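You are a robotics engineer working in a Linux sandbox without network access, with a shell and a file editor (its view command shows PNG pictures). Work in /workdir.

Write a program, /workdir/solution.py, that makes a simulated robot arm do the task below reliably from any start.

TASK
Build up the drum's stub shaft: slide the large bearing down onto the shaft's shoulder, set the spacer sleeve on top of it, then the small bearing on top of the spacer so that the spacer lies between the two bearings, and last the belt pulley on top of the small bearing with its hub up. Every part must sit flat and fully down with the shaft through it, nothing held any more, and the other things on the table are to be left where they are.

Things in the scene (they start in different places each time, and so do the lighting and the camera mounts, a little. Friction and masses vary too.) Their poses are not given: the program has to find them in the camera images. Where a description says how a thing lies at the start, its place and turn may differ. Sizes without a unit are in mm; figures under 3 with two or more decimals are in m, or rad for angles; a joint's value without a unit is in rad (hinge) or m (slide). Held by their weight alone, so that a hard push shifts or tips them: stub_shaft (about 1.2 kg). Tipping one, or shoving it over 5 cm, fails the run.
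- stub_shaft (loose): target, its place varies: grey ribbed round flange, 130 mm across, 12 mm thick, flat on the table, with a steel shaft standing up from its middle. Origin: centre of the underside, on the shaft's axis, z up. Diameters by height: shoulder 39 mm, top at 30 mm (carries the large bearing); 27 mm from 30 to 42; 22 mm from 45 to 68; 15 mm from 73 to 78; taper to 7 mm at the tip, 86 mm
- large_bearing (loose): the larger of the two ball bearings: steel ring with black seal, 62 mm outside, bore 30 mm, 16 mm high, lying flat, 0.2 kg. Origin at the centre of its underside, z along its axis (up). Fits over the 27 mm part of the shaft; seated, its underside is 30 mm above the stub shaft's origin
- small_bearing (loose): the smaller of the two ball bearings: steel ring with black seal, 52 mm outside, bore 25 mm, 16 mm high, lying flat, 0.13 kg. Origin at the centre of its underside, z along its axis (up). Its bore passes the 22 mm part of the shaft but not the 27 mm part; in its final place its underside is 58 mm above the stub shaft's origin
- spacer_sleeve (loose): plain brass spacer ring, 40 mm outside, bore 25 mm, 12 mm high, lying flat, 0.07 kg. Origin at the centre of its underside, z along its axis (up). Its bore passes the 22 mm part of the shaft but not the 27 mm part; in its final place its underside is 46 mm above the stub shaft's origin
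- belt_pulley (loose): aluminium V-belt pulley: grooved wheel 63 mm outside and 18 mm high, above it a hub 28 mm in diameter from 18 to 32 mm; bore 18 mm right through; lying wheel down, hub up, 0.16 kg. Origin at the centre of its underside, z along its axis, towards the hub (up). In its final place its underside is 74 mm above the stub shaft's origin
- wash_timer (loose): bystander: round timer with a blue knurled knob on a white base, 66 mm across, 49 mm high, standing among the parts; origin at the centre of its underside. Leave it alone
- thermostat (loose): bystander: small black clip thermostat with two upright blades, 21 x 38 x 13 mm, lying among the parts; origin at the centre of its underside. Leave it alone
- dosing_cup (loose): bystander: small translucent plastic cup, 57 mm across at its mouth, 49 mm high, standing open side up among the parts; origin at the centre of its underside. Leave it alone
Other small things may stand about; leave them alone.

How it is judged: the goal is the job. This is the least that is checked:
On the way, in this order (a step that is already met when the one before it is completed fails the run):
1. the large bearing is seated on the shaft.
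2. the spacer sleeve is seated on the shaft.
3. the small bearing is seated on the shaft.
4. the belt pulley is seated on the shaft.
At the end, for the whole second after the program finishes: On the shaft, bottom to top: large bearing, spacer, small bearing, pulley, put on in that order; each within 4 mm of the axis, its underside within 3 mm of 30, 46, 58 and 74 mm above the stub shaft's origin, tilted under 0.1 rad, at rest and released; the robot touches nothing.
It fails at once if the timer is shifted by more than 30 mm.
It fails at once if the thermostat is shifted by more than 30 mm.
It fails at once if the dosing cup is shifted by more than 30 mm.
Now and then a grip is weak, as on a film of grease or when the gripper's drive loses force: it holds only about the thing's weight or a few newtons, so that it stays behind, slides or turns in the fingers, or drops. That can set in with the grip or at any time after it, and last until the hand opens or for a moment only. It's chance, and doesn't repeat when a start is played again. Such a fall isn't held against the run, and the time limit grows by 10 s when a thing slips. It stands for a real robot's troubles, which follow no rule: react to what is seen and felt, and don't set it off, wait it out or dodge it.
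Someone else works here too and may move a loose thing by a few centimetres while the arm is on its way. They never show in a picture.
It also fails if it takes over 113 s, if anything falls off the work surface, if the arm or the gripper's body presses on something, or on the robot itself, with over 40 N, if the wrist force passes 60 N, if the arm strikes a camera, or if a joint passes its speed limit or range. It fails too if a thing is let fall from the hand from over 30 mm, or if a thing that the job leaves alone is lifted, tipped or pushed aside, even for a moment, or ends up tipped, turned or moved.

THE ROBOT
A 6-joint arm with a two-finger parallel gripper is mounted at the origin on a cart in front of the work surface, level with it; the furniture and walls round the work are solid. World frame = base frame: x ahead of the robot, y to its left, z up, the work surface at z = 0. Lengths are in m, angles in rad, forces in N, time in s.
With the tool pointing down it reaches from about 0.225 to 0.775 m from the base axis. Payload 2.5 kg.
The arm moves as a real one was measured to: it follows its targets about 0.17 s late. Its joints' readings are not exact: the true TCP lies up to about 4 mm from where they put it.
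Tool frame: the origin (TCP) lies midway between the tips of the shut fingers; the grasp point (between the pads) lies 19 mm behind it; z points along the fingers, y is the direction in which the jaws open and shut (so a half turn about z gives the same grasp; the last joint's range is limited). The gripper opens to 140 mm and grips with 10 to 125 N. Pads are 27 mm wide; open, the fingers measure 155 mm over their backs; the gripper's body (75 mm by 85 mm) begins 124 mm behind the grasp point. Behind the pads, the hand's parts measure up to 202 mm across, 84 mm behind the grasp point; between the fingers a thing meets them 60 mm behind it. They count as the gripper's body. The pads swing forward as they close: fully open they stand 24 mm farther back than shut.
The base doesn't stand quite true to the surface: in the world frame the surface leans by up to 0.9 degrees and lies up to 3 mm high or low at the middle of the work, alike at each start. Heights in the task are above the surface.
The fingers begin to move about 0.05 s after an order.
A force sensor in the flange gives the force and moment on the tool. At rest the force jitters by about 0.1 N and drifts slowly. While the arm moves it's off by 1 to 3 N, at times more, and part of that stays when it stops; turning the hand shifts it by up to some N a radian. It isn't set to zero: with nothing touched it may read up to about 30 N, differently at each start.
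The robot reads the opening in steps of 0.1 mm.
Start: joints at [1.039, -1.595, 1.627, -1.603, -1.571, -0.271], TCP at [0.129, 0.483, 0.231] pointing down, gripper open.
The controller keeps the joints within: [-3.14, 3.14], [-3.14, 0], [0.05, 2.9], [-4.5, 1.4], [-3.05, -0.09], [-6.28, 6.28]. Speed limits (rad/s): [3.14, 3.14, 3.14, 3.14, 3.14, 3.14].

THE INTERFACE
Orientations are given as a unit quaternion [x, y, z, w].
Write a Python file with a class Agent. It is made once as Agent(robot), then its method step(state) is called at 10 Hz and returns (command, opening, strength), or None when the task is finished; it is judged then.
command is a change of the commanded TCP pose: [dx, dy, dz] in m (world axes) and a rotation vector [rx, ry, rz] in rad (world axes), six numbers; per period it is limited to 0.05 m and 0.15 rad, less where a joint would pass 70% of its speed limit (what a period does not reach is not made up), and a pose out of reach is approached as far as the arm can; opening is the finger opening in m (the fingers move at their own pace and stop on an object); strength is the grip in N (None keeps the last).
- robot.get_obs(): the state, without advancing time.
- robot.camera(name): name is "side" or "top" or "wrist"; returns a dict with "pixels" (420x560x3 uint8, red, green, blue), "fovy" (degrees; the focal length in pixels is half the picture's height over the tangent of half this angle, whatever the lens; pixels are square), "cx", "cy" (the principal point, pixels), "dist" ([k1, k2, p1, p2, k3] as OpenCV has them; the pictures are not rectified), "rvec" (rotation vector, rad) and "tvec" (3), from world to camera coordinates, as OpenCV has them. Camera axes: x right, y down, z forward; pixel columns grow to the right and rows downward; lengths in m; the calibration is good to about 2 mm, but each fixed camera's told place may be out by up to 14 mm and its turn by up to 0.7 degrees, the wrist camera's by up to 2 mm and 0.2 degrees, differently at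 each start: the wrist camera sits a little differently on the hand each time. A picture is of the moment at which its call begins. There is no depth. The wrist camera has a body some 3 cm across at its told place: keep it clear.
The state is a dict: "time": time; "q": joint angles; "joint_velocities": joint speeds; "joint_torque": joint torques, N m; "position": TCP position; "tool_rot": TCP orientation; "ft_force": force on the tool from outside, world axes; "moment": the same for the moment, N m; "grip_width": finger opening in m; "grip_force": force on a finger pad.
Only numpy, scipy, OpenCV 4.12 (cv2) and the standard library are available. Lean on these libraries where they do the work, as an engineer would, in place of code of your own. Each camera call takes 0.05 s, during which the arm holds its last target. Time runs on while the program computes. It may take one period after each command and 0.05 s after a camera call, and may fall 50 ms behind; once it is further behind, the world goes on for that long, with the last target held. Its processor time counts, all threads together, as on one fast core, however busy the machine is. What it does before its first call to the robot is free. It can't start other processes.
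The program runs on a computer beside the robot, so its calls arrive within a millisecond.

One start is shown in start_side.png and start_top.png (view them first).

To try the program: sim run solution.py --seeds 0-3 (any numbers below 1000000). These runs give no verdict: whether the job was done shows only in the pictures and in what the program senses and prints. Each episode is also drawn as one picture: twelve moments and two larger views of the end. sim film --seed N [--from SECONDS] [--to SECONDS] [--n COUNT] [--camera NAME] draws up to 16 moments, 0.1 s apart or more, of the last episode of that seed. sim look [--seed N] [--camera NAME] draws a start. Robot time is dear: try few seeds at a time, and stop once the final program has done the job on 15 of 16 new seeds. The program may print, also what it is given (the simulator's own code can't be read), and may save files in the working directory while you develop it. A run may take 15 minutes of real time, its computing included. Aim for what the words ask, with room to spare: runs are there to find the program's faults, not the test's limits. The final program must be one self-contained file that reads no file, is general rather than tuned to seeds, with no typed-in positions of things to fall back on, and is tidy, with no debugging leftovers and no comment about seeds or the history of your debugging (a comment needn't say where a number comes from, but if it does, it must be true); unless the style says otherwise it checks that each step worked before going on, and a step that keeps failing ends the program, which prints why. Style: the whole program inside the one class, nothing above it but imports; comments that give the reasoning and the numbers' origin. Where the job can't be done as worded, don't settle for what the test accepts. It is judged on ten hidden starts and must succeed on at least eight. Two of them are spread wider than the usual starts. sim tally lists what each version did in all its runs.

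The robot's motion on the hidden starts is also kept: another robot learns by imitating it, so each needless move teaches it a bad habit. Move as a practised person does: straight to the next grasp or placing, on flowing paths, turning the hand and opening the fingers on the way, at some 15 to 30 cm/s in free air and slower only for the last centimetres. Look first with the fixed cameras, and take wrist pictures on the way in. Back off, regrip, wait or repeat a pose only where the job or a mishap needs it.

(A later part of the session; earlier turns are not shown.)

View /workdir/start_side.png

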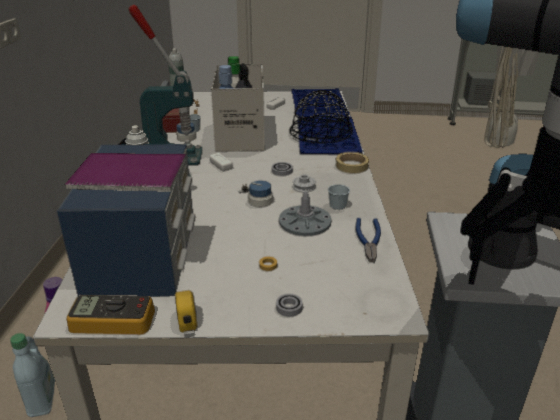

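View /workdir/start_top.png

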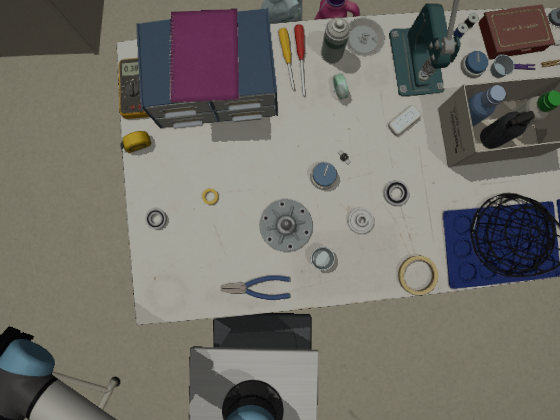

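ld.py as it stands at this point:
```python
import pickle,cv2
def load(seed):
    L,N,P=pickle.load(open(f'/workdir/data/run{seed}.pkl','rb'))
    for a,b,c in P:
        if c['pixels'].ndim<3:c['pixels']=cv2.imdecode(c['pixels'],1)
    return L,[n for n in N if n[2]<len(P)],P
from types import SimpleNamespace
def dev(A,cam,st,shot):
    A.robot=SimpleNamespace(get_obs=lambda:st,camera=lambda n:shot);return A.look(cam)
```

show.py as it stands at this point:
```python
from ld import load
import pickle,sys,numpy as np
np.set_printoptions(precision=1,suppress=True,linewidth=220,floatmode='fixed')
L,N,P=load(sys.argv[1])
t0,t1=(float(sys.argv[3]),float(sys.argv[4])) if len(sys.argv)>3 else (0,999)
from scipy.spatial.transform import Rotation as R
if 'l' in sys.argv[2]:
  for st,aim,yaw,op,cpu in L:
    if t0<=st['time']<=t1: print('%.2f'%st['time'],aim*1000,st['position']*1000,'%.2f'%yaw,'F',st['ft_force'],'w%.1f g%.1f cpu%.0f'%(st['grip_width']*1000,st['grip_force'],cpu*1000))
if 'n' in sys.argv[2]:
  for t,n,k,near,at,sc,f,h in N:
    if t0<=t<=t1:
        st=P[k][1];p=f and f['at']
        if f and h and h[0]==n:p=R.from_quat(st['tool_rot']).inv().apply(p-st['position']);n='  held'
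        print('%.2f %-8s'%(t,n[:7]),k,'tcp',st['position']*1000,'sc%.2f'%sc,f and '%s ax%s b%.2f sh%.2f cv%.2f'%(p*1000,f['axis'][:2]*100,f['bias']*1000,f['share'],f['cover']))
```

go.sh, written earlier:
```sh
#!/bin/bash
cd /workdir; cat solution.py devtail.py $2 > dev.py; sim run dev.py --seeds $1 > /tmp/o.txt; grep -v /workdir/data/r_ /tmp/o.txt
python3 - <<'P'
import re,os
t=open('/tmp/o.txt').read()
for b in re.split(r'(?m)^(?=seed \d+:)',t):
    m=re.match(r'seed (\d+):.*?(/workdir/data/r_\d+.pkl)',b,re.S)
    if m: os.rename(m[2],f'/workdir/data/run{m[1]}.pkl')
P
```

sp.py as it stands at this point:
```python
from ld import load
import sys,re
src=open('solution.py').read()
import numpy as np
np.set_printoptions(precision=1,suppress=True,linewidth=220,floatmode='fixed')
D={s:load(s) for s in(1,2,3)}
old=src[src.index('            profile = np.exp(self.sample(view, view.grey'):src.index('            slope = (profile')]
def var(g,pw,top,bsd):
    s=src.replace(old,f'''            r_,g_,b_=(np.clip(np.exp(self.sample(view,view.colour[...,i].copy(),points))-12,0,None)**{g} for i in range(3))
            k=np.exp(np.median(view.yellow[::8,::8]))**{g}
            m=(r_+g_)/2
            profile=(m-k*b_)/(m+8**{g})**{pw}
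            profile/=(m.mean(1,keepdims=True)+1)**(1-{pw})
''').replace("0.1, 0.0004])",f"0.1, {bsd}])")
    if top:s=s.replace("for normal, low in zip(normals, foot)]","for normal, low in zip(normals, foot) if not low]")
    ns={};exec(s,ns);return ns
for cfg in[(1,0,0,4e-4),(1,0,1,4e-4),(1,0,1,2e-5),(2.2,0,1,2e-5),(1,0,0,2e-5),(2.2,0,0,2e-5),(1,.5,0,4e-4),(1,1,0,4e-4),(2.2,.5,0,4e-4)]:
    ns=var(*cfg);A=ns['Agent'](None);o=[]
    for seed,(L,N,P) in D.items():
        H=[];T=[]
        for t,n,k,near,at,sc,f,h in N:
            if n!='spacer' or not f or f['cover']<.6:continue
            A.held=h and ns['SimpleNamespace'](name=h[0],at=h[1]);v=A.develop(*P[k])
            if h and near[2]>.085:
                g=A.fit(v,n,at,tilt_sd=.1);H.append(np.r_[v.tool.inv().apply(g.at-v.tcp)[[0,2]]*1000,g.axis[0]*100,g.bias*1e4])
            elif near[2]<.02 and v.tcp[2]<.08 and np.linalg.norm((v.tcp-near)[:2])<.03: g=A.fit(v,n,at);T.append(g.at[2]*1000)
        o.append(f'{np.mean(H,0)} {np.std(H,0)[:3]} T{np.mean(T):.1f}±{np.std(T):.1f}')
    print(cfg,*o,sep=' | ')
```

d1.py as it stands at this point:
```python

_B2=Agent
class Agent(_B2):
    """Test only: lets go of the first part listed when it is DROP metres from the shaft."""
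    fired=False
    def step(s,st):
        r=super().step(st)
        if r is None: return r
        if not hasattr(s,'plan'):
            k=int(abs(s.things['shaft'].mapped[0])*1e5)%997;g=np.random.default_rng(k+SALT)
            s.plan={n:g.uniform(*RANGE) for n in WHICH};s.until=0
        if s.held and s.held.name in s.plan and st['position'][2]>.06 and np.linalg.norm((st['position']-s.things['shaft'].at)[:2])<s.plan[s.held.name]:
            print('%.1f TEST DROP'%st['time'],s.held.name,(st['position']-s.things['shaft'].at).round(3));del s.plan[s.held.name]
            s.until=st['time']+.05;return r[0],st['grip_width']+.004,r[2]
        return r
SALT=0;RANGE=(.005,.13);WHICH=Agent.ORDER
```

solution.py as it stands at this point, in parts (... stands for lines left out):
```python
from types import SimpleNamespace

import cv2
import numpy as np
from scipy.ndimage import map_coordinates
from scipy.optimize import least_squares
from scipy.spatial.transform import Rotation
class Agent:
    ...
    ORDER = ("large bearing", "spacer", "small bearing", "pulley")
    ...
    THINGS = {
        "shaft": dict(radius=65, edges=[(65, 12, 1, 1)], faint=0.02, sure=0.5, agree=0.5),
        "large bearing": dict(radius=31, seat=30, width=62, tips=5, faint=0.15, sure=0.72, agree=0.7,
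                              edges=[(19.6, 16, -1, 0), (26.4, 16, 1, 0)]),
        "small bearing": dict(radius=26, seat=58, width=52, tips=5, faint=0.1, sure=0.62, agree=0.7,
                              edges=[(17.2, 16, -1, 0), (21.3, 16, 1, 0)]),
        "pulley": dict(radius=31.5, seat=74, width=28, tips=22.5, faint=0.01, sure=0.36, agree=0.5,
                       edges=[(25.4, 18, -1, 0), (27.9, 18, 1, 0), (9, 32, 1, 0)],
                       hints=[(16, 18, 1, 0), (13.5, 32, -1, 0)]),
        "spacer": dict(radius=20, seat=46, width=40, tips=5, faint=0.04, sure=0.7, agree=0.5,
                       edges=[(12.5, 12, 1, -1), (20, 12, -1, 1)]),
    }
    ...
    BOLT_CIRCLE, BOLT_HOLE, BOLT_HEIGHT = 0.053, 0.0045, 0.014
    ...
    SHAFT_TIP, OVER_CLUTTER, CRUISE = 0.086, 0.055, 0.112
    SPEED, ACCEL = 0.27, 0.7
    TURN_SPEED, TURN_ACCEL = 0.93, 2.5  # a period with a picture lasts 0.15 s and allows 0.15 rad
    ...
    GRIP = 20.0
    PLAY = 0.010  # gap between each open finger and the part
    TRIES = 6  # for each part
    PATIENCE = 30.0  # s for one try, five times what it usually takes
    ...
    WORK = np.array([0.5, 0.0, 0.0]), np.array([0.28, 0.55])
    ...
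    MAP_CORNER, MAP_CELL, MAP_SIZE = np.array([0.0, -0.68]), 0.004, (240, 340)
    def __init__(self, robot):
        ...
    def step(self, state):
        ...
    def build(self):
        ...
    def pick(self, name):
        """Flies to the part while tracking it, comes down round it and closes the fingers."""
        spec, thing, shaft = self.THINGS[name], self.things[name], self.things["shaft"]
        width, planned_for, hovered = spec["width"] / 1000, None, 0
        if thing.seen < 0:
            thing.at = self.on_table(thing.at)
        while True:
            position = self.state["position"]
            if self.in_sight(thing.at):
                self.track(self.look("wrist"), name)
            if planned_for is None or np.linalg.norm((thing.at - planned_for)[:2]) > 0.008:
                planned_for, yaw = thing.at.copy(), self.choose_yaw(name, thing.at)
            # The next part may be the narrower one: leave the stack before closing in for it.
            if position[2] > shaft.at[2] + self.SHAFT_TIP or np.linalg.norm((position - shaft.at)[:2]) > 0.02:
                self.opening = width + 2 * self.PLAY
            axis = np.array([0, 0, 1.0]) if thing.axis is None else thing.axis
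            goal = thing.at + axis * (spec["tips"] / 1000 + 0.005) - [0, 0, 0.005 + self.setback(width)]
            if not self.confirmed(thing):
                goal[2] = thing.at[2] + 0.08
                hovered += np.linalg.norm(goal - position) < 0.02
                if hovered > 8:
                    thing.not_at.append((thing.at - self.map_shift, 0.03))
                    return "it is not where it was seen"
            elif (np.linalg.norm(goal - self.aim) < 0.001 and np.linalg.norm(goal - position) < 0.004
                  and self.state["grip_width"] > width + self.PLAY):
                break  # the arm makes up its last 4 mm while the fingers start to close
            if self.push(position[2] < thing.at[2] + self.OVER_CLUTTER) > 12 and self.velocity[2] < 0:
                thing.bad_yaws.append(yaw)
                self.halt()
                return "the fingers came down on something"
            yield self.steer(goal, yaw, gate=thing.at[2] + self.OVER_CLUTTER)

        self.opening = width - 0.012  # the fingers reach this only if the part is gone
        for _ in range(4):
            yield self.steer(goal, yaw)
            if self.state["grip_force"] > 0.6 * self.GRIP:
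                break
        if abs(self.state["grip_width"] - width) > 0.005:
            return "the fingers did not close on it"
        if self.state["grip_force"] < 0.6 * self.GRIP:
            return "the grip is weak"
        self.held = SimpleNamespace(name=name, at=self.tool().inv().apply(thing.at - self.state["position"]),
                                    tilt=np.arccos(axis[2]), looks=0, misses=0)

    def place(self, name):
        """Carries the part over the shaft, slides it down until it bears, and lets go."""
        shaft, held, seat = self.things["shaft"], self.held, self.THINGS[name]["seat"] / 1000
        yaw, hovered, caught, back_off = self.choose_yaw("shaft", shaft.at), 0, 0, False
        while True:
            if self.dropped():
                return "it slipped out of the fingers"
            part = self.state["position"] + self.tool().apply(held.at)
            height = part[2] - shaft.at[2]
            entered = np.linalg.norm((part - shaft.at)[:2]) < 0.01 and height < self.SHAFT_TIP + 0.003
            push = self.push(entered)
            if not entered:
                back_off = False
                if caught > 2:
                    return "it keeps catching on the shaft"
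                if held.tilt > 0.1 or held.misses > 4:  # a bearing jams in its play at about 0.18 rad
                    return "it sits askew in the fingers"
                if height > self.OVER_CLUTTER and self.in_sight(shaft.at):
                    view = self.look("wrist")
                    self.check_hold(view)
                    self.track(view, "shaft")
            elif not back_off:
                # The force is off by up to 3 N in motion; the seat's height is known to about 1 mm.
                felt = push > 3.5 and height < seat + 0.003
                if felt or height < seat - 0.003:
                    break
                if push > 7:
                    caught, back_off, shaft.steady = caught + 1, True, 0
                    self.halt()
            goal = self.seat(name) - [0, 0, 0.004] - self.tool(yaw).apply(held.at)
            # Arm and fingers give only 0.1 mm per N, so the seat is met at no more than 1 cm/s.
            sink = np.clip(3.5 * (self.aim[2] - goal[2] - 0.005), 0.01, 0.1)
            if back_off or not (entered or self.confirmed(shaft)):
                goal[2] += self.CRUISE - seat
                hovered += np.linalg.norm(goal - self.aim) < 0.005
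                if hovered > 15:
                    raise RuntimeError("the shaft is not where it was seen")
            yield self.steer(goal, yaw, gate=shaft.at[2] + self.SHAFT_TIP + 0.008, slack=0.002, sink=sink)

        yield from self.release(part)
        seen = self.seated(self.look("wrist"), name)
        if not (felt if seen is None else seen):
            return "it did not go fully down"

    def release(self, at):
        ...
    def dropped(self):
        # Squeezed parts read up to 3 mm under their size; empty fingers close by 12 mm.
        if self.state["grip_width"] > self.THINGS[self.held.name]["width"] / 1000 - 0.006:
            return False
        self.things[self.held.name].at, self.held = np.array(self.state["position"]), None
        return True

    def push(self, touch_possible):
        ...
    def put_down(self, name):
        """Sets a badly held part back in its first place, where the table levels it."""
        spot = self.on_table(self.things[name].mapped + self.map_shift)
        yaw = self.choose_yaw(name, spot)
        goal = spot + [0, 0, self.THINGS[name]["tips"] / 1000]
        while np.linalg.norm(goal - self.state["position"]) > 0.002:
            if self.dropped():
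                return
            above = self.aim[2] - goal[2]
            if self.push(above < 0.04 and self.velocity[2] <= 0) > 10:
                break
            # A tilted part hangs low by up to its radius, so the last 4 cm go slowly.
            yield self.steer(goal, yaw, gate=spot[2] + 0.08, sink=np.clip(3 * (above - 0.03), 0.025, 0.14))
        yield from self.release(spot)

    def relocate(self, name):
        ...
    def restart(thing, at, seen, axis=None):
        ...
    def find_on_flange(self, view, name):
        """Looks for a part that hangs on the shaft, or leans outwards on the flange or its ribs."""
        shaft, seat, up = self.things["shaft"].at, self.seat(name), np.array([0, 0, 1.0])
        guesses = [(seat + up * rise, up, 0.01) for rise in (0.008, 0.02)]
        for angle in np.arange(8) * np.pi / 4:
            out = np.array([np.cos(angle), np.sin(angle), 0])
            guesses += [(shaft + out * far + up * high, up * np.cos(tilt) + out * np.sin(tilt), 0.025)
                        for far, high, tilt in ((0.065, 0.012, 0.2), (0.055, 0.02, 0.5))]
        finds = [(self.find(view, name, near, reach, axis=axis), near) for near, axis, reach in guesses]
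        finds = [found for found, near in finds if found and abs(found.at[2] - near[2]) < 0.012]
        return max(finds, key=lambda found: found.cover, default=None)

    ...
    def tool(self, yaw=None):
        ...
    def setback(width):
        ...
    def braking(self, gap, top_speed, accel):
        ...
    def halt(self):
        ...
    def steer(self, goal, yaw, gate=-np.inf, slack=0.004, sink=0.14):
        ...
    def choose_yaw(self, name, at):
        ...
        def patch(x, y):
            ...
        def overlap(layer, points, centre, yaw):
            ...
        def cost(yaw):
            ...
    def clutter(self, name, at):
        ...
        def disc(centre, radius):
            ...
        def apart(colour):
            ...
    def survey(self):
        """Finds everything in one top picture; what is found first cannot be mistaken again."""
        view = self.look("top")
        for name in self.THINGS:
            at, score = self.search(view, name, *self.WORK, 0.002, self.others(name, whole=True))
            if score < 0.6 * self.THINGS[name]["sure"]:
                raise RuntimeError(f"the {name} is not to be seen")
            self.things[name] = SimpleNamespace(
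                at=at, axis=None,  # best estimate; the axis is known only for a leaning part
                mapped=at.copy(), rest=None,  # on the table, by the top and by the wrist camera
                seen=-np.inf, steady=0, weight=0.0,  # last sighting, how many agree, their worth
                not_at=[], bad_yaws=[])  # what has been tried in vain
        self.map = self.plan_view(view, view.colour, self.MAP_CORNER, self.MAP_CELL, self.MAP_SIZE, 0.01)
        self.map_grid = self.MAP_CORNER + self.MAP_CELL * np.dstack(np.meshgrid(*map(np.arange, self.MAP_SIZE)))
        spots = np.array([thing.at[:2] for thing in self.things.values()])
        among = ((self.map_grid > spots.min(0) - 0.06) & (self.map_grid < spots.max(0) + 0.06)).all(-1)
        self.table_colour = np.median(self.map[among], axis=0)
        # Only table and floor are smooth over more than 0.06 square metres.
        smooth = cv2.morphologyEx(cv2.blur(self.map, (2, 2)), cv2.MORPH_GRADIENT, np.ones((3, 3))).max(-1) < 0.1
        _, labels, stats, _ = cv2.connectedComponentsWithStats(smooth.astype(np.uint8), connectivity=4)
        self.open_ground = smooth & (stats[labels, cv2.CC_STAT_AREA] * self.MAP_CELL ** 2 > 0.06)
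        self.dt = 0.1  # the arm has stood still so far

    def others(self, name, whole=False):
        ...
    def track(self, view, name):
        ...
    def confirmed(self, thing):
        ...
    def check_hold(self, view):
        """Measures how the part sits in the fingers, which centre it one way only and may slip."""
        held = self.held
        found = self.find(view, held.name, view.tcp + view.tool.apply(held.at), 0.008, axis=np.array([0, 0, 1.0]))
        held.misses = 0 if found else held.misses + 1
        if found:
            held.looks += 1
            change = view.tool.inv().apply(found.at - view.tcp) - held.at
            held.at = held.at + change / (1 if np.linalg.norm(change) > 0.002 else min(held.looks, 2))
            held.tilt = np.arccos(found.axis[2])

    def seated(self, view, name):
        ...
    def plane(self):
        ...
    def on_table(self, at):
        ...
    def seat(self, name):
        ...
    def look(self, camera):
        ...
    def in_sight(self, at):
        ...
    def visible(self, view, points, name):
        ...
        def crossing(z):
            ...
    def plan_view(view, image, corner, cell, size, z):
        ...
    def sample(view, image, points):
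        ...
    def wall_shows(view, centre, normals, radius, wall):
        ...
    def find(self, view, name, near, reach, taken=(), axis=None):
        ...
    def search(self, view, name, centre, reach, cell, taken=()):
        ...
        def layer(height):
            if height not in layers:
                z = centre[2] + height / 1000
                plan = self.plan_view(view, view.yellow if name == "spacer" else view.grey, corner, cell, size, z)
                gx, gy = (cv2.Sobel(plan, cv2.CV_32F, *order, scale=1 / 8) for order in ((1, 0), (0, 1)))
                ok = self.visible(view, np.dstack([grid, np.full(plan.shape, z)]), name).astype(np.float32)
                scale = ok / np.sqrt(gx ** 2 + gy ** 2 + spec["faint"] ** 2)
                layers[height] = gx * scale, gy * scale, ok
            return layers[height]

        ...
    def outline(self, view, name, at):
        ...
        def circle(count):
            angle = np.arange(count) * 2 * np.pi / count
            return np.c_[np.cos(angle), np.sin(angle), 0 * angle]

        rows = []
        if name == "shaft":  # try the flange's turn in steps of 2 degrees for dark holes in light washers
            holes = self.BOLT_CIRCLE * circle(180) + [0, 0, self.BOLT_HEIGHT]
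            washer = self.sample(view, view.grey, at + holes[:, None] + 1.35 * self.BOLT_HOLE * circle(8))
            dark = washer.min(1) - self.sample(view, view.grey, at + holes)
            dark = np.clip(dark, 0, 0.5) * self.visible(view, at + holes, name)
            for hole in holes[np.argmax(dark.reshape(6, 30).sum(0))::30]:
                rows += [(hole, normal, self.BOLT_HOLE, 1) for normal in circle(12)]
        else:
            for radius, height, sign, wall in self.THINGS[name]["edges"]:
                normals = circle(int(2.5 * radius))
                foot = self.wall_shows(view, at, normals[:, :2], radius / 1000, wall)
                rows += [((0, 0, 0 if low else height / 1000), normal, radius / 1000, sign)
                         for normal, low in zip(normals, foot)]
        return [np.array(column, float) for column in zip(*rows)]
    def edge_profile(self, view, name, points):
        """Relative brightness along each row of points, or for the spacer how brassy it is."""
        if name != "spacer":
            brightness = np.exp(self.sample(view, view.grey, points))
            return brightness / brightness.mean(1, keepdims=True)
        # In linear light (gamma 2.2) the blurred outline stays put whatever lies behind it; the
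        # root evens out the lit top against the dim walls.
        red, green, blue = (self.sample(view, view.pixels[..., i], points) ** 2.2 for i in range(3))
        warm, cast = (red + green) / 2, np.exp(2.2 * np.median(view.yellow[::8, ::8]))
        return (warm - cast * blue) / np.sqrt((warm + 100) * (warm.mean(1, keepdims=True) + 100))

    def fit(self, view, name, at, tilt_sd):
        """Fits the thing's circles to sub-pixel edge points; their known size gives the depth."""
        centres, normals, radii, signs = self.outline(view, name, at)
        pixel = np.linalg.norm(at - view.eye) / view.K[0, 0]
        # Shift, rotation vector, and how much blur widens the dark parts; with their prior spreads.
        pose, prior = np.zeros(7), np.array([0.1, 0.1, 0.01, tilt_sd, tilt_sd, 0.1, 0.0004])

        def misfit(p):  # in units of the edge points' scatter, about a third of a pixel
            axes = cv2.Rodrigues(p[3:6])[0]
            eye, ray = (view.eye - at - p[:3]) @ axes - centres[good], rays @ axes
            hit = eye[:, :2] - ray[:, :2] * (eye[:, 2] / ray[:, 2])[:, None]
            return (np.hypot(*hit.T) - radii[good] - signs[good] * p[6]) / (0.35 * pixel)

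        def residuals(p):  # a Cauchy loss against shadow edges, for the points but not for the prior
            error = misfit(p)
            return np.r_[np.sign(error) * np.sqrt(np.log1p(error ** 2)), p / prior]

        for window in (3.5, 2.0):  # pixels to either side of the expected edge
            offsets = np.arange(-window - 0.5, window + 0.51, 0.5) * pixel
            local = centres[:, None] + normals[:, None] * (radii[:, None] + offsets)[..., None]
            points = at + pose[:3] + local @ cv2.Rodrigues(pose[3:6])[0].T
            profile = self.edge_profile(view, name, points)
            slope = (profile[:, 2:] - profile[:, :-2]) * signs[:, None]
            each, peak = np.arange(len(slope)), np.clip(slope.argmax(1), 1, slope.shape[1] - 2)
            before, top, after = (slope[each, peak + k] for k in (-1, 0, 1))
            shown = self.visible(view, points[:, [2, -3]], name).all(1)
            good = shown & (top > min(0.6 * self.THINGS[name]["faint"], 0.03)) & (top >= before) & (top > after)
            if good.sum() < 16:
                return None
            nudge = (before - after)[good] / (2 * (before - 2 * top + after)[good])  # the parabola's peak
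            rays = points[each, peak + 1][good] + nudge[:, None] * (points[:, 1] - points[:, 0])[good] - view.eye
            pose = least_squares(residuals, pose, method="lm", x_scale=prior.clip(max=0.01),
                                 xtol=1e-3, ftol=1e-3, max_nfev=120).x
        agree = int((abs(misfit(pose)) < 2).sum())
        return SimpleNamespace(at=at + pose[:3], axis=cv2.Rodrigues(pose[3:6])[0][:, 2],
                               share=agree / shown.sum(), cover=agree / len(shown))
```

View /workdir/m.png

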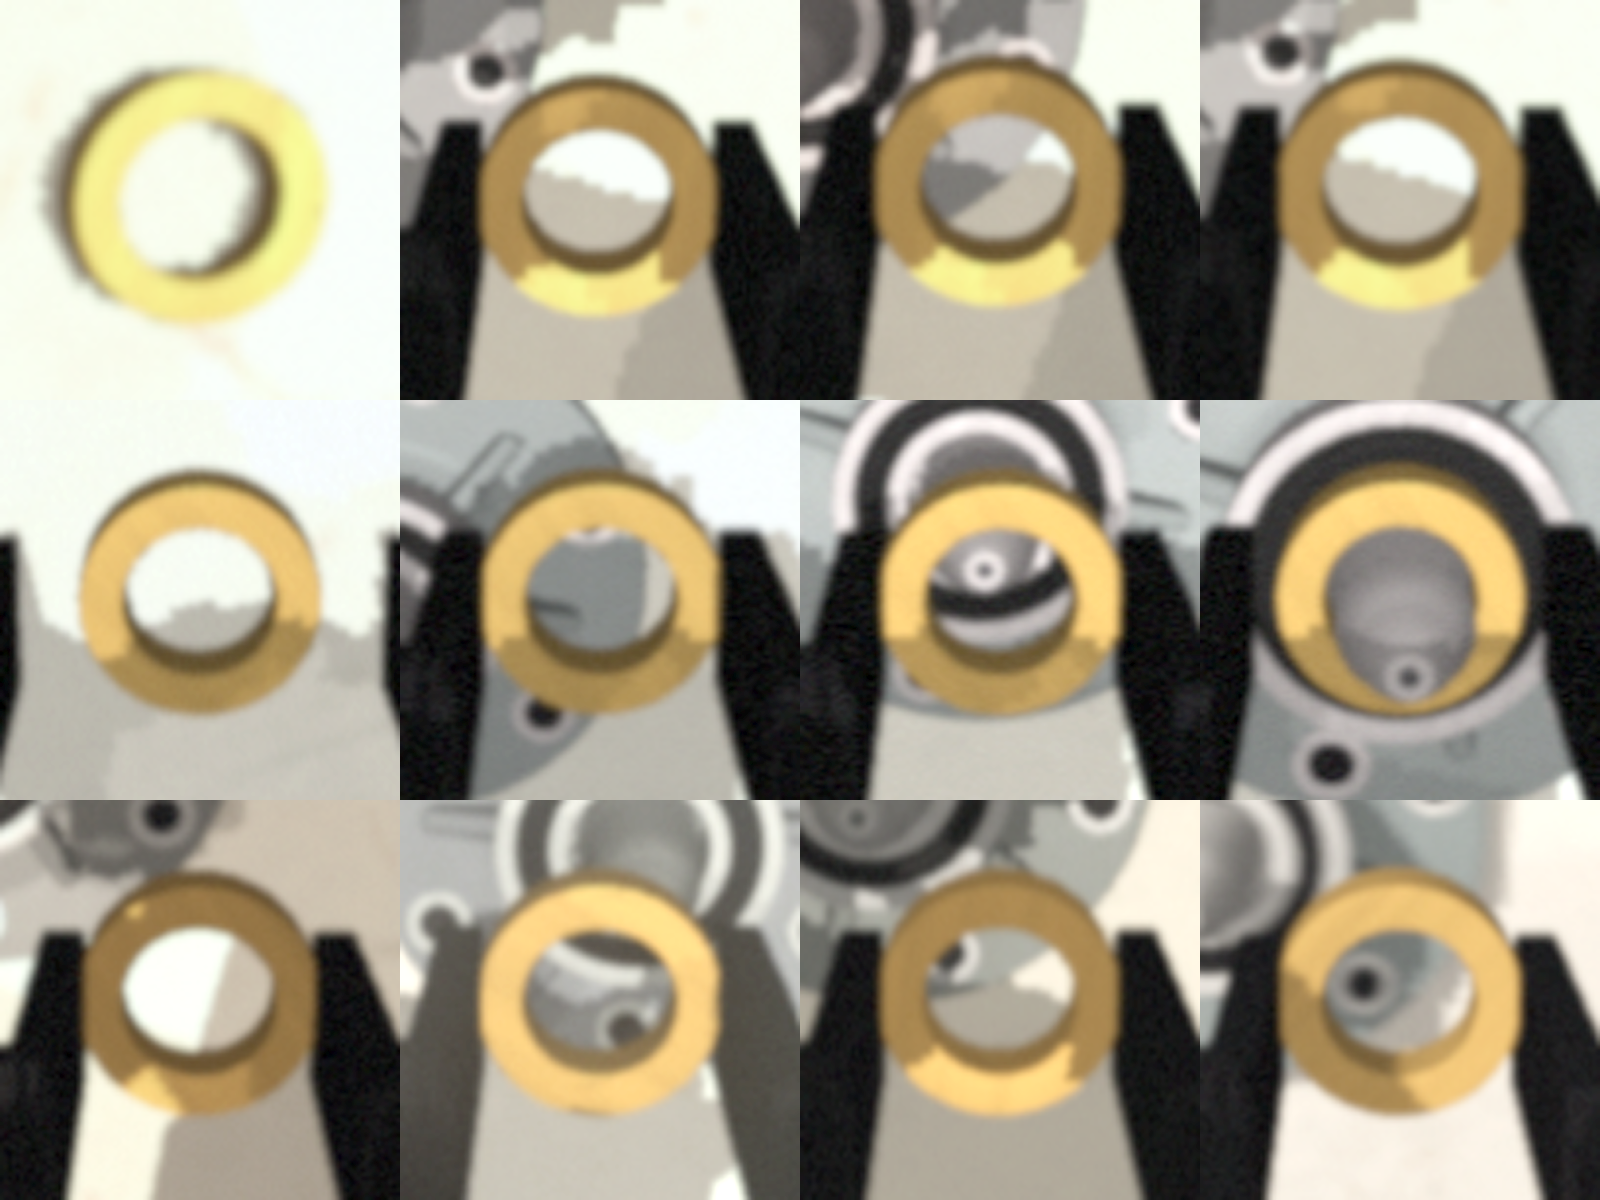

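```bash
cd /workdir; cat > sp.py <<'E'
from ld import load,dev
import sys,re
src=open('solution.py').read()
import numpy as np
np.set_printoptions(precision=1,suppress=True,linewidth=250,floatmode='fixed')
D={s:load(s) for s in range(1,12)}
def var(pw,mode,bsd):
    s=src.replace("np.sqrt((warm + 100) * (warm.mean(1, keepdims=True) + 100))",f"((warm+100)**{pw}*(warm.mean(1,keepdims=True)+100)**(1-{pw}))").replace("0.1, 0.0004])",f"0.1, {bsd}])")
    a="for normal, low in zip(normals, foot)]"
    if mode=='top':s=s.replace(a,a[:-1]+" if not low]")
    if mode=='both':s=s.replace(a,a+"\n                rows += [((0,0,height/1000),n,radius/1000,sign) for n in normals[foot]]")
    if mode=='alltop':s=s.replace("0 if low else height / 1000","height / 1000")
    ns={};exec(s,ns);return ns
V={}
for cfg in[(.5,'foot',4e-4),(0,'both',4e-4),(0,'both',1e-4),(.25,'both',4e-4),(.5,'both',4e-4),(.25,'both',5e-5),(0,'top',5e-5),(.25,'top',4e-4),(0,'top',4e-4),(0,'alltop',4e-4),(.75,'foot',4e-4)]:
    ns=var(*cfg);A=ns['Agent'](None);E=[];TT=[];sh=[];X=[];per=[]
    for seed,(L,N,P) in D.items():
        H=[];T=[];tcp=None
        for t,n,k,near,at,sc,f,h in N:
            if n!='spacer' or not f or t>(17 if seed!=5 else 13):continue
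            A.held=h and ns['SimpleNamespace'](name=h[0],at=h[1])
            if (seed,k) not in V:V[seed,k]=dev(A,*P[k])
            v=V[seed,k]
            if h and near[2]>.085:
                g=A.fit(v,n,at,.1);H.append(np.r_[v.tool.inv().apply(g.at-v.tcp)[[0,2]]*1000,g.axis[0]*100]);sh.append(g.share)
            elif not H and not h and near[2]<.02 and v.tcp[2]<.06 and np.linalg.norm((v.tcp-near)[:2])<.01: g=A.fit(v,n,at,.01);T.append(g.at);sh.append(g.share)
        if not H:continue
        st=next(l[0] for l in L if .036<l[0]['grip_width']<.041 and l[0]['grip_force']>10)
        ref=ns['Rotation'].from_quat(st['tool_rot']).inv().apply(np.mean(T,0)-st['position'])[[0,2]]*1000
        e=np.array(H)-np.r_[ref,0];E+=list(e);TT.append(np.std(T,0)[2]*1000);per.append(np.mean(T,0)[2]*1000)
    E=np.array(E);print(cfg,'mean',E.mean(0),'sd',E.std(0),'max',abs(E).max(0),'Tsd %.2f'%np.mean(TT),'share %.2f %.2f'%(min(sh),np.median(sh)),np.array(per))
E
python3 sp.py
```

```text
(0.5, 'foot', 0.0004) mean [0.2 0.3 1.5] sd [0.7 1.5 1.9] max [ 3.9  5.7 13.6] Tsd 0.41 share 0.58 0.90 [ 0.5  1.1  3.1 -0.1  1.9  3.6  0.9  0.7 -1.9 -0.8  0.8]
(0, 'both', 0.0004) mean [ 0.8 -0.5 -2.1] sd [0.7 1.4 2.1] max [2.7 3.8 7.7] Tsd 0.35 share 0.58 0.83 [ 1.7  3.0  3.6  0.7  3.5  4.4  2.6  1.6 -0.4  0.5  1.7]
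(0, 'both', 0.0001) mean [ 0.8 -0.6 -2.0] sd [0.7 1.5 2.1] max [2.7 4.0 7.7] Tsd 0.36 share 0.58 0.83 [ 1.6  2.8  3.8  0.5  3.3  4.2  2.5  1.4 -0.5  0.5  1.6]
(0.25, 'both', 0.0004) mean [ 0.5 -0.2 -0.5] sd [0.4 1.3 1.3] max [2.3 4.2 5.4] Tsd 0.34 share 0.66 0.87 [ 1.1  2.0  3.3  0.5  3.0  4.1  1.9  1.4 -1.1 -0.4  0.9]
(0.5, 'both', 0.0004) mean [0.3 0.1 1.9] sd [0.3 1.1 1.1] max [1.7 4.4 3.7] Tsd 0.37 share 0.71 0.86 [ 0.2  0.6  2.7 -0.3  2.5  3.1  0.9  0.8 -2.3 -1.4 -0.3]
(0.25, 'both', 5e-05) mean [ 0.5 -0.3 -0.4] sd [0.5 1.3 1.5] max [2.4 4.1 5.4] Tsd 0.34 share 0.66 0.87 [ 0.8  1.8  3.3  0.2  2.6  3.7  1.8  1.1 -1.4 -0.5  0.7]
(0, 'top', 5e-05) mean [ 0.6 -0.4 -0.2] sd [1.0 2.2 2.4] max [2.5 5.2 6.3] Tsd 0.30 share 0.74 0.96 [ 1.1  1.4  3.6 -0.4  3.0  4.0  2.6  2.0 -1.1 -0.7  1.3]
(0.25, 'top', 0.0004) mean [0.4 0.1 0.4] sd [0.6 1.5 1.8] max [2.0 5.4 4.2] Tsd 0.33 share 0.89 1.00 [ 1.1  1.0  2.6  0.3  3.1  4.3  2.1  1.8 -1.1 -1.2  0.9]
(0, 'top', 0.0004) mean [0.6 0.0 0.0] sd [0.9 2.0 2.4] max [2.4 4.5 8.2] Tsd 0.32 share 0.71 0.98 [ 1.7  1.1  2.6  0.6  3.9  5.0  3.1  2.4 -0.4 -1.1  1.7]
(0, 'alltop', 0.0004) mean [ 0.5 -0.1 -0.8] sd [0.7 1.6 2.6] max [2.3 4.0 5.8] Tsd 0.23 share 0.68 0.95 [ 1.2  2.5  3.8  0.6  3.6  4.4  2.4  1.9 -0.8  0.4  1.5]
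(0.75, 'foot', 0.0004) mean [0.2 0.3 1.9] sd [0.6 1.5 2.4] max [2.2 3.8 7.2] Tsd 0.52 share 0.68 0.90 [-0.5  1.1  3.0 -0.1  1.6  3.0  0.2  0.0 -2.1 -0.7  0.7]
```

```bash
cd /workdir; python3 - <<'E'
s=open('solution.py').read()
def rep(a,b):
    global s
    assert a in s,a
    s=s.replace(a,b)
rep('''                rows += [((0, 0, 0 if low else height / 1000), normal, radius / 1000, sign)
                         for normal, low in zip(normals, foot)]
''','''                # Where a wall shows, the light decides whether its top or its foot is the clearer.
                rows += [((0, 0, height / 1000), normal, radius / 1000, sign) for normal in normals]
                rows += [((0, 0, 0), normal, radius / 1000, sign) for normal in normals[foot]]
''')
rep('''            held.looks += 1
            change = view.tool.inv().apply(found.at - view.tcp) - held.at
            held.at = held.at + change / (1 if np.linalg.norm(change) > 0.002 else min(held.looks, 2))
            held.tilt = np.arccos(found.axis[2])
''','''            held.looks.append(np.r_[view.tool.inv().apply(found.at - view.tcp), np.arccos(found.axis[2])])
            middle = np.median(held.looks[-3:], axis=0)  # one bad picture is outvoted
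            held.at, held.tilt = middle[:3], middle[3]
''')
rep('''        self.held = SimpleNamespace(name=name, at=self.tool().inv().apply(thing.at - self.state["position"]),
                                    tilt=np.arccos(axis[2]), looks=0, misses=0)
''','''        at, tilt = self.tool().inv().apply(thing.at - self.state["position"]), np.arccos(axis[2])
        self.held = SimpleNamespace(name=name, at=at, tilt=tilt, looks=[np.r_[at, tilt]], misses=0)
''')
rep('''                if held.tilt > 0.1 or held.misses > 4:  # a bearing jams in its play at about 0.18 rad
''','''                # A bearing jams in its play at about 0.18 rad. If the table has levelled the part
                # once already, a doubtful picture is more likely than a second slip.
                if held.tilt > 0.18 or not self.things[name].levelled and (held.tilt > 0.1 or held.misses > 4):
''')
rep('''        yield from self.release(spot)
''','''        self.things[name].levelled = True
        yield from self.release(spot)
''')
rep("not_at=[], bad_yaws=[])  # what has been tried in vain","not_at=[], bad_yaws=[], levelled=False)  # what has been tried after mishaps")
open('solution.py','w').write(s)
E
(cat drop.py; echo "SALT=0;RANGE=(.005,.13);WHICH=Agent.ORDER") > d1.py; ./go.sh 4-7 d1.py
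```

```text
seed 4: ran (23.37 s, 0.82 s of it while the program computed)
  peaks : {'wrist_N': 35.38, 'joint_speed': 0.23}
    6.1 TEST DROP large bearing [ 0.005 -0.006  0.112]
    6.4 s, large bearing: it slipped out of the fingers
    6.7 self-seated | seen True [0.6 0.1 0.5] tilt 0.011 sh 0.98
    10.2 TEST DROP spacer [-0.003 -0.005  0.105]
    10.5 s, spacer: it slipped out of the fingers
    10.6 self-seated | seen True [-1.6  1.  -1. ] tilt 0.022 sh 0.74
    14.9 TEST DROP small bearing [-0.     0.01   0.107]
    15.2 s, small bearing: it slipped out of the fingers
    15.2 self-seated | seen True [-0.8 -0.6 -0. ] tilt 0.002 sh 0.95
    19.5 TEST DROP pulley [-0.003 -0.003  0.12 ]
    21.2 pulley: stop 0.3 mm, push 14.1, side 0.4 | seen True [ 1.4 -0.3  0.7] tilt 0.038 sh 0.90
    END 21.6 4 plane [ 4.8 -5.5 -1.7] shift [12. -1.]
seed 5: ran (59.38 s, 4.58 s of it while the program computed)
  peaks : {'wrist_N': 10.56, 'joint_speed': 0.29}
    5.3 TEST DROP large bearing [-0.048 -0.107  0.105]
    5.6 s, large bearing: it slipped out of the fingers
    13.0 large bearing: stop 0.7 mm, push 6.7, side 0.0 | seen True [ 0.1 -0.2  0.6] tilt 0.013 sh 0.93
    18.4 TEST DROP spacer [-0.009 -0.076  0.116]
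    18.7 s, spacer: it slipped out of the fingers
    30.6 spacer: stop -0.5 mm, push 10.0, side 0.1 | seen True [ 0.6 -0.1  0.3] tilt 0.022 sh 0.71
    34.0 TEST DROP small bearing [0.008 0.104 0.112]
    34.2 s, small bearing: it slipped out of the fingers
    38.9 small bearing: stop 0.4 mm, push 5.5, side 1.0 | seen True [ 0.2 -0.1  0.5] tilt 0.014 sh 1.00
    41.5 s, pulley: it slipped out of the fingers
    44.0 TEST DROP pulley [-0.034  0.012  0.134]
    44.3 s, pulley: it slipped out of the fingers
    51.2 s, pulley: the fingers did not close on it
    Stopped at 57.1 s: the pulley is lost, or lies so that it cannot be picked up
    END 57.1 3 plane [ 7.1 -7.3 -1.4] shift [1. 2.]
seed 6: ran (27.25 s, 0.75 s of it while the program computed)
  peaks : {'wrist_N': 47.62, 'joint_speed': 0.25}
    6.5 TEST DROP large bearing [ 0.002 -0.018  0.112]
    6.8 s, large bearing: it slipped out of the fingers
    7.0 self-seated | seen True [ 0.5 -1.3  0.6] tilt 0.008 sh 0.95
    10.2 TEST DROP spacer [ 0.032 -0.052  0.116]
    10.5 s, spacer: it slipped out of the fingers
    14.9 spacer: stop -0.2 mm, push 8.4, side 0.6 | seen True [ 0.4 -0.  -0.2] tilt 0.010 sh 0.70
    18.9 TEST DROP small bearing [-0.005  0.025  0.114]
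    19.2 s, small bearing: it slipped out of the fingers
    19.2 self-seated | seen True [-0.  -1.7 -0. ] tilt 0.011 sh 1.00
    24.7 TEST DROP pulley [-0.005 -0.008  0.126]
    25.0 s, pulley: it slipped out of the fingers
    25.0 self-seated | seen True [-0.  -0.8  0.3] tilt 0.026 sh 0.99
    END 25.4 4 plane [ 6.2 -6.1  1. ] shift [-2. 10.]
seed 7: ran (29.84 s, 1.29 s of it while the program computed)
  peaks : {'wrist_N': 11.51, 'joint_speed': 0.33}
    6.7 TEST DROP large bearing [-0.021 -0.071  0.114]
    7.0 s, large bearing: it slipped out of the fingers
    12.8 large bearing: stop 0.1 mm, push 12.1, side 0.1 | seen True [ 0.4 -0.2  0.4] tilt 0.006 sh 0.93
    17.2 TEST DROP spacer [-0.002 -0.001  0.095]
    17.5 s, spacer: it slipped out of the fingers
    17.5 self-seated | seen True [ 0.3  0.9 -0. ] tilt 0.011 sh 0.69
    22.4 TEST DROP small bearing [-0.006 -0.07   0.115]
    22.8 s, small bearing: it slipped out of the fingers
    Stopped at 28.2 s: the small bearing is lost, or lies so that it cannot be picked up
    END 28.2 2 plane [ 6.2 -8.   0.1] shift [-6.  6.]
4 run
seed 4 drawn, picture: /workdir/pics/film_57_4.png
```

```bash
cd /workdir; python3 - <<'E'
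from ld import load
import cv2,numpy as np
np.set_printoptions(precision=1,suppress=True)
for s in(4,6):
    L,N,P=load(s);F=np.array([l[0]['ft_force'][2] for l in L]);F-=np.median(F)
    for i in np.where(F>17)[0]:
        for l in L[i-3:i+3]:print(s,'%.2f'%l[0]['time'],l[1]*1000,l[0]['position']*1000,l[0]['ft_force'],l[0]['grip_width'])
E
sim film --seed 5 --from 44 --to 56 --n 12 --camera wrist; sim film --seed 7 --from 22.4 --to 28 --n 12 --camera top
```

View /workdir/pics/film_57_7.png

```text
4 19.33 [528.9 -95.  104.7] [ 524.1 -110.3  130.6] [-6.1  2.  -1.4] 0.02662
4 19.48 [528.9 -95.1  99.2] [527.7 -98.5 119.3] [-6.   3.5 -2.6] 0.02662
4 19.63 [528.9 -95.1  97.4] [528.6 -95.6 107.8] [-6.1  2.7 -1.2] 0.03047
4 19.73 [528.9 -95.1 110.2] [529.4 -95.5 103.2] [-12.6   5.3  31.8] 0.025740000000000002
4 19.83 [528.9 -95.1 120.9] [530.2 -95.7 102.9] [-12.3   5.4  27.6] 0.025740000000000002
4 19.93 [528.9 -95.1 126.7] [528.8 -95.1 106.3] [-6.2  3.7 -4.3] 0.02552
4 19.48 [528.9 -95.1  99.2] [527.7 -98.5 119.3] [-6.   3.5 -2.6] 0.02662
4 19.63 [528.9 -95.1  97.4] [528.6 -95.6 107.8] [-6.1  2.7 -1.2] 0.03047
4 19.73 [528.9 -95.1 110.2] [529.4 -95.5 103.2] [-12.6   5.3  31.8] 0.025740000000000002
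4 19.83 [528.9 -95.1 120.9] [530.2 -95.7 102.9] [-12.3   5.4  27.6] 0.025740000000000002
4 19.93 [528.9 -95.1 126.7] [528.8 -95.1 106.3] [-6.2  3.7 -4.3] 0.02552
4 20.03 [528.9 -95.2 127.5] [528.9 -95.1 114.8] [-5.5  2.7 -3.8] 0.02552
6 24.68 [539.8  -4.  103.7] [536.6 -13.3 127.4] [-1.   5.2  0.6] 0.026510000000000002
6 24.82 [539.6  -4.1 100. ] [539.1  -5.9 115. ] [-1.8  4.6  2.3] 0.03036
6 24.98 [539.6  -4.1 112. ] [539.6  -4.3 106.1] [-2.5  1.7 13. ] 0.02068
6 25.12 [539.6  -4.1 125.1] [541.2  -5.2 105.5] [-3.  -3.8 21.8] 0.026180000000000002
6 25.23 [539.6  -4.1 133.3] [539.7  -4.3 108.7] [-1.1  4.9  0.3] 0.04752
6 25.32 [539.6  -4.1 136. ] [539.7  -4.2 118.4] [-1.1  4.1  1.5] 0.04796
picture: /workdir/pics/part_1_5.png
picture: /workdir/pics/part_2_7.png
```

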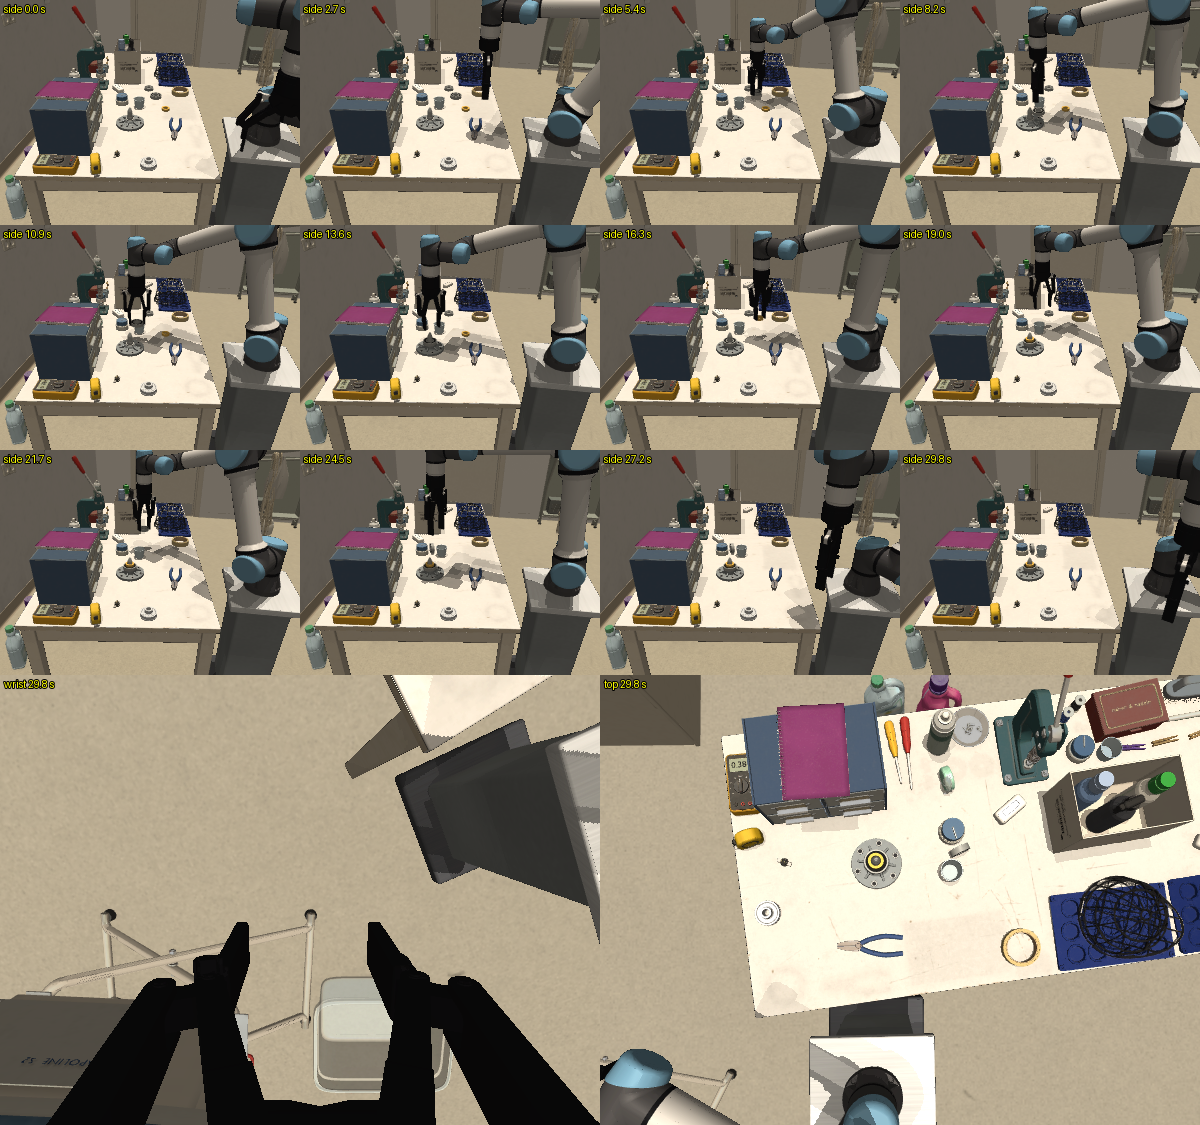

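View /workdir/pics/part_1_5.png

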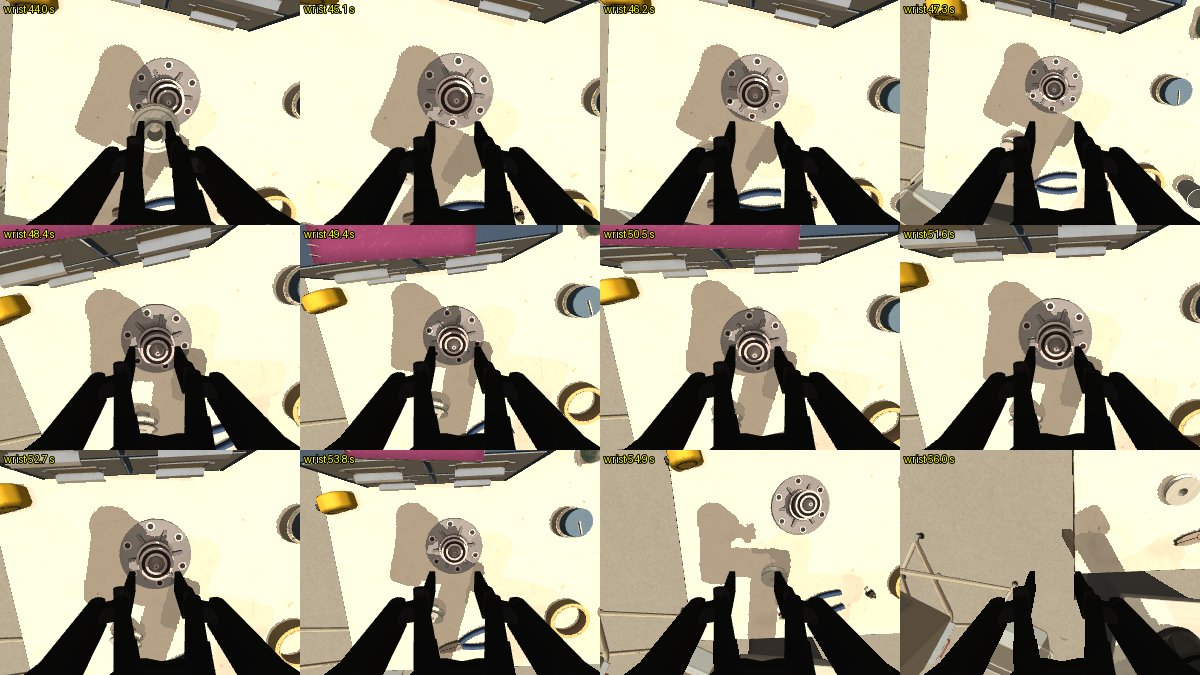

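```bash
cd /workdir; python3 show.py 5 l 40.8 41.7; python3 - <<'E'
from ld import load
import numpy as np
for s in(5,7):
    L,N,P=load(s)
    print(s,[(round(t,1),n[:3],round(f['share'],2),round(f['cover'],2),round(f['at'][2]*1000)) for t,n,k,near,at,sc,f,h in N if f and not h and .008<near[2]<.1 and f['share']>.45])
s=open('solution.py').read()
def rep(a,b):
    global s
    assert a in s,a
    s=s.replace(a,b)
rep('''        finds = [found for found, near in finds if found and abs(found.at[2] - near[2]) < 0.012]
''','''        # The stack's own rings offer many half matches, so only a good fit is believed.
        finds = [found for found, near in finds if found and found.share > 0.75 and abs(found.at[2] - near[2]) < 0.012]
''')
rep('''        self.things[self.held.name].at, self.held = np.array(self.state["position"]), None
''','''        self.things[self.held.name].at, self.held = np.array(self.state["position"]), None
        if self.velocity[2] < 0 and np.linalg.norm(self.velocity[:2]) < 0.05:
            self.halt()  # or the closed fingers come down on top of it
''')
open('solution.py','w').write(s)
E
./go.sh 20-23
```

```text
40.90 [434.2 104.6  18.7] [433.9 104.9  20.8] 0.56 F [ 2.1 -6.7 -0.5] w48.0 g0.0 cpu37
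41.05 [434.2 104.6  18.7] [434.0 104.8  19.0] 0.56 F [ 2.6 -7.5 -0.5] w38.1 g0.0 cpu0
41.15 [434.2 104.6  25.7] [434.3 104.7  19.0] 0.56 F [ 1.4 -7.0  4.8] w25.6 g19.8 cpu31
41.25 [434.2 104.6  39.7] [434.1 104.7  19.3] 0.56 F [ 3.2 -6.7 -3.1] w25.5 g19.6 cpu0
41.35 [434.2 104.6  57.7] [433.9 104.6  23.6] 0.56 F [ 2.2 -6.7 -3.0] w25.4 g17.9 cpu1
41.45 [434.1 104.2  69.0] [434.1 104.6  33.8] 0.56 F [ 2.7 -5.9 -2.2] w17.5 g0.0 cpu182
41.65 [434.1 104.3  64.5] [434.4 104.6  55.3] 0.56 F [ 2.6 -6.7 -2.3] w26.0 g0.0 cpu28
5 [(5.7, 'lar', np.float64(0.53), 0.5, 27), (5.9, 'lar', np.float64(0.52), 0.52, 24), (6.0, 'lar', np.float64(0.51), 0.51, 23), (6.3, 'lar', np.float64(0.58), 0.58, 24), (6.4, 'lar', np.float64(0.6), 0.6, 19), (6.6, 'lar', np.float64(0.61), 0.61, 20), (6.6, 'lar', np.float64(0.55), 0.55, 20), (6.6, 'lar', np.float64(0.54), 0.54, 28), (8.0, 'lar', np.float64(0.71), 0.71, 20), (13.1, 'lar', np.float64(0.93), 0.93, 29), (30.6, 'spa', np.float64(0.71), 0.69, 45), (34.4, 'sma', np.float64(0.65), 0.49, 82), (34.5, 'sma', np.float64(0.69), 0.69, 77), (34.8, 'sma', np.float64(0.68), 0.68, 80), (39.0, 'sma', np.float64(1.0), 1.0, 57), (44.9, 'pul', np.float64(0.48), 0.48, 77), (46.7, 'pul', np.float64(0.62), 0.62, 98), (47.2, 'pul', np.float64(0.55), 0.55, 99), (47.4, 'pul', np.float64(0.57), 0.57, 100), (47.5, 'pul', np.float64(0.58), 0.58, 100), (47.7, 'pul', np.float64(0.49), 0.49, 103), (47.7, 'pul', np.float64(0.49), 0.49, 103), (48.0, 'pul', np.float64(0.48), 0.41, 104), (48.0, 'pul', np.float64(0.48), 0.41, 104), (48.4, 'pul', np.float64(0.47), 0.35, 104), (48.4, 'pul', np.float64(0.47), 0.35, 104), (48.7, 'pul', np.float64(0.5), 0.37, 102), (48.7, 'pul', np.float64(0.5), 0.37, 102), (49.0, 'pul', np.float64(0.5), 0.45, 104)]
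7 [(7.0, 'lar', np.float64(0.47), 0.42, 27), (7.2, 'lar', np.float64(0.45), 0.45, 22), (7.4, 'lar', np.float64(0.46), 0.46, 23), (7.5, 'lar', np.float64(0.55), 0.55, 24), (7.5, 'lar', np.float64(0.45), 0.45, 26), (12.9, 'lar', np.float64(0.93), 0.93, 31), (17.5, 'spa', np.float64(0.69), 0.49, 47), (22.8, 'sma', np.float64(0.57), 0.42, 84), (23.1, 'sma', np.float64(0.67), 0.67, 75), (23.2, 'sma', np.float64(0.66), 0.66, 76), (23.4, 'sma', np.float64(0.66), 0.66, 79), (23.4, 'sma', np.float64(0.61), 0.61, 85), (24.7, 'sma', np.float64(0.75), 0.75, 100), (24.7, 'sma', np.float64(0.73), 0.73, 99)]
seed 20: ran (26.69 s, 0.79 s of it while the program computed)
  peaks : {'wrist_N': 17.77, 'joint_speed': 0.32}; upsets: ['large_bearing was moved 26 mm at 3.0 s']
    8.3 large bearing: stop 0.0 mm, push 17.1, side 0.5 | seen True [ 0.7 -0.3  0.4] tilt 0.031 sh 0.92
    13.4 spacer: stop 0.3 mm, push 12.0, side 0.1 | seen True [ 0.9 -0.1  0.9] tilt 0.026 sh 0.69
    19.4 small bearing: stop 0.1 mm, push 6.8, side 0.6 | seen True [ 0.3 -0.   0.3] tilt 0.011 sh 1.00
    24.4 pulley: stop 0.6 mm, push 12.7, side 0.5 | seen True [ 0.8 -0.3  1. ] tilt 0.023 sh 0.81
    END 25.0 4 plane [  5.  -12.   -0.3] shift [-19.  36.]
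seed 21: ran (25.69 s, 0.69 s of it while the program computed)
  peaks : {'wrist_N': 13.29, 'joint_speed': 0.29}
    8.0 large bearing: stop 0.6 mm, push 9.8, side 1.0 | seen True [0.2 0.  0.7] tilt 0.008 sh 0.93
    13.4 spacer: stop -0.7 mm, push 12.2, side 0.5 | seen True [ 0.5 -0.  -0.5] tilt 0.021 sh 0.67
    19.0 small bearing: stop 0.5 mm, push 7.1, side 0.2 | seen True [ 0.2 -0.1  0.7] tilt 0.005 sh 0.99
    23.4 pulley: stop 1.1 mm, push 12.2, side 0.6 | seen True [ 0.1 -0.1  0.9] tilt 0.031 sh 0.77
    END 24.0 4 plane [ 4.4 -9.3 -0.2] shift [-12.  -9.]
seed 22: ran (26.35 s, 0.95 s of it while the program computed)
  peaks : {'wrist_N': 10.82, 'joint_speed': 0.23}
    6.8 large bearing: stop 0.7 mm, push 10.8, side 0.5 | seen True [ 0.5 -0.1  0.9] tilt 0.009 sh 0.91
    12.4 spacer: stop -0.0 mm, push 7.5, side 0.8 | seen True [ 0.5 -0.1  0.6] tilt 0.011 sh 0.75
    15.5 s, small bearing: it slipped out of the fingers
    19.7 small bearing: stop 0.7 mm, push 5.8, side 0.8 | seen True [ 0.5 -0.1  1.1] tilt 0.016 sh 1.00
    24.0 pulley: stop 0.7 mm, push 5.6, side 0.2 | seen True [ 0.5 -0.1  1.3] tilt 0.034 sh 0.94
    END 24.5 4 plane [ 6.9 -5.2 -1.4] shift [-2.  4.]
seed 23: ran (26.46 s, 0.91 s of it while the program computed)
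  peaks : {'wrist_N': 15.83, 'joint_speed': 0.43}; upsets: ['large_bearing was moved 27 mm at 1.7 s']
    6.9 large bearing: stop -0.2 mm, push 15.2, side 0.7 | seen True [ 0.4 -0.2  0. ] tilt 0.018 sh 0.90
    13.8 spacer: stop 0.8 mm, push 4.2, side 0.1 | seen True [ 0.5 -0.2  1.3] tilt 0.004 sh 0.75
    19.1 small bearing: stop -0.3 mm, push 10.2, side 0.5 | seen True [ 0.6 -0.2  0.4] tilt 0.025 sh 0.97
    24.1 pulley: stop 1.2 mm, push 14.1, side 0.5 | seen True [ 0.3 -0.   1.5] tilt 0.032 sh 0.80
    END 24.6 4 plane [ 0.1 -7.7  1.2] shift [15. 26.]
4 run
seed 20 drawn, picture: /workdir/pics/film_61_20.png
```

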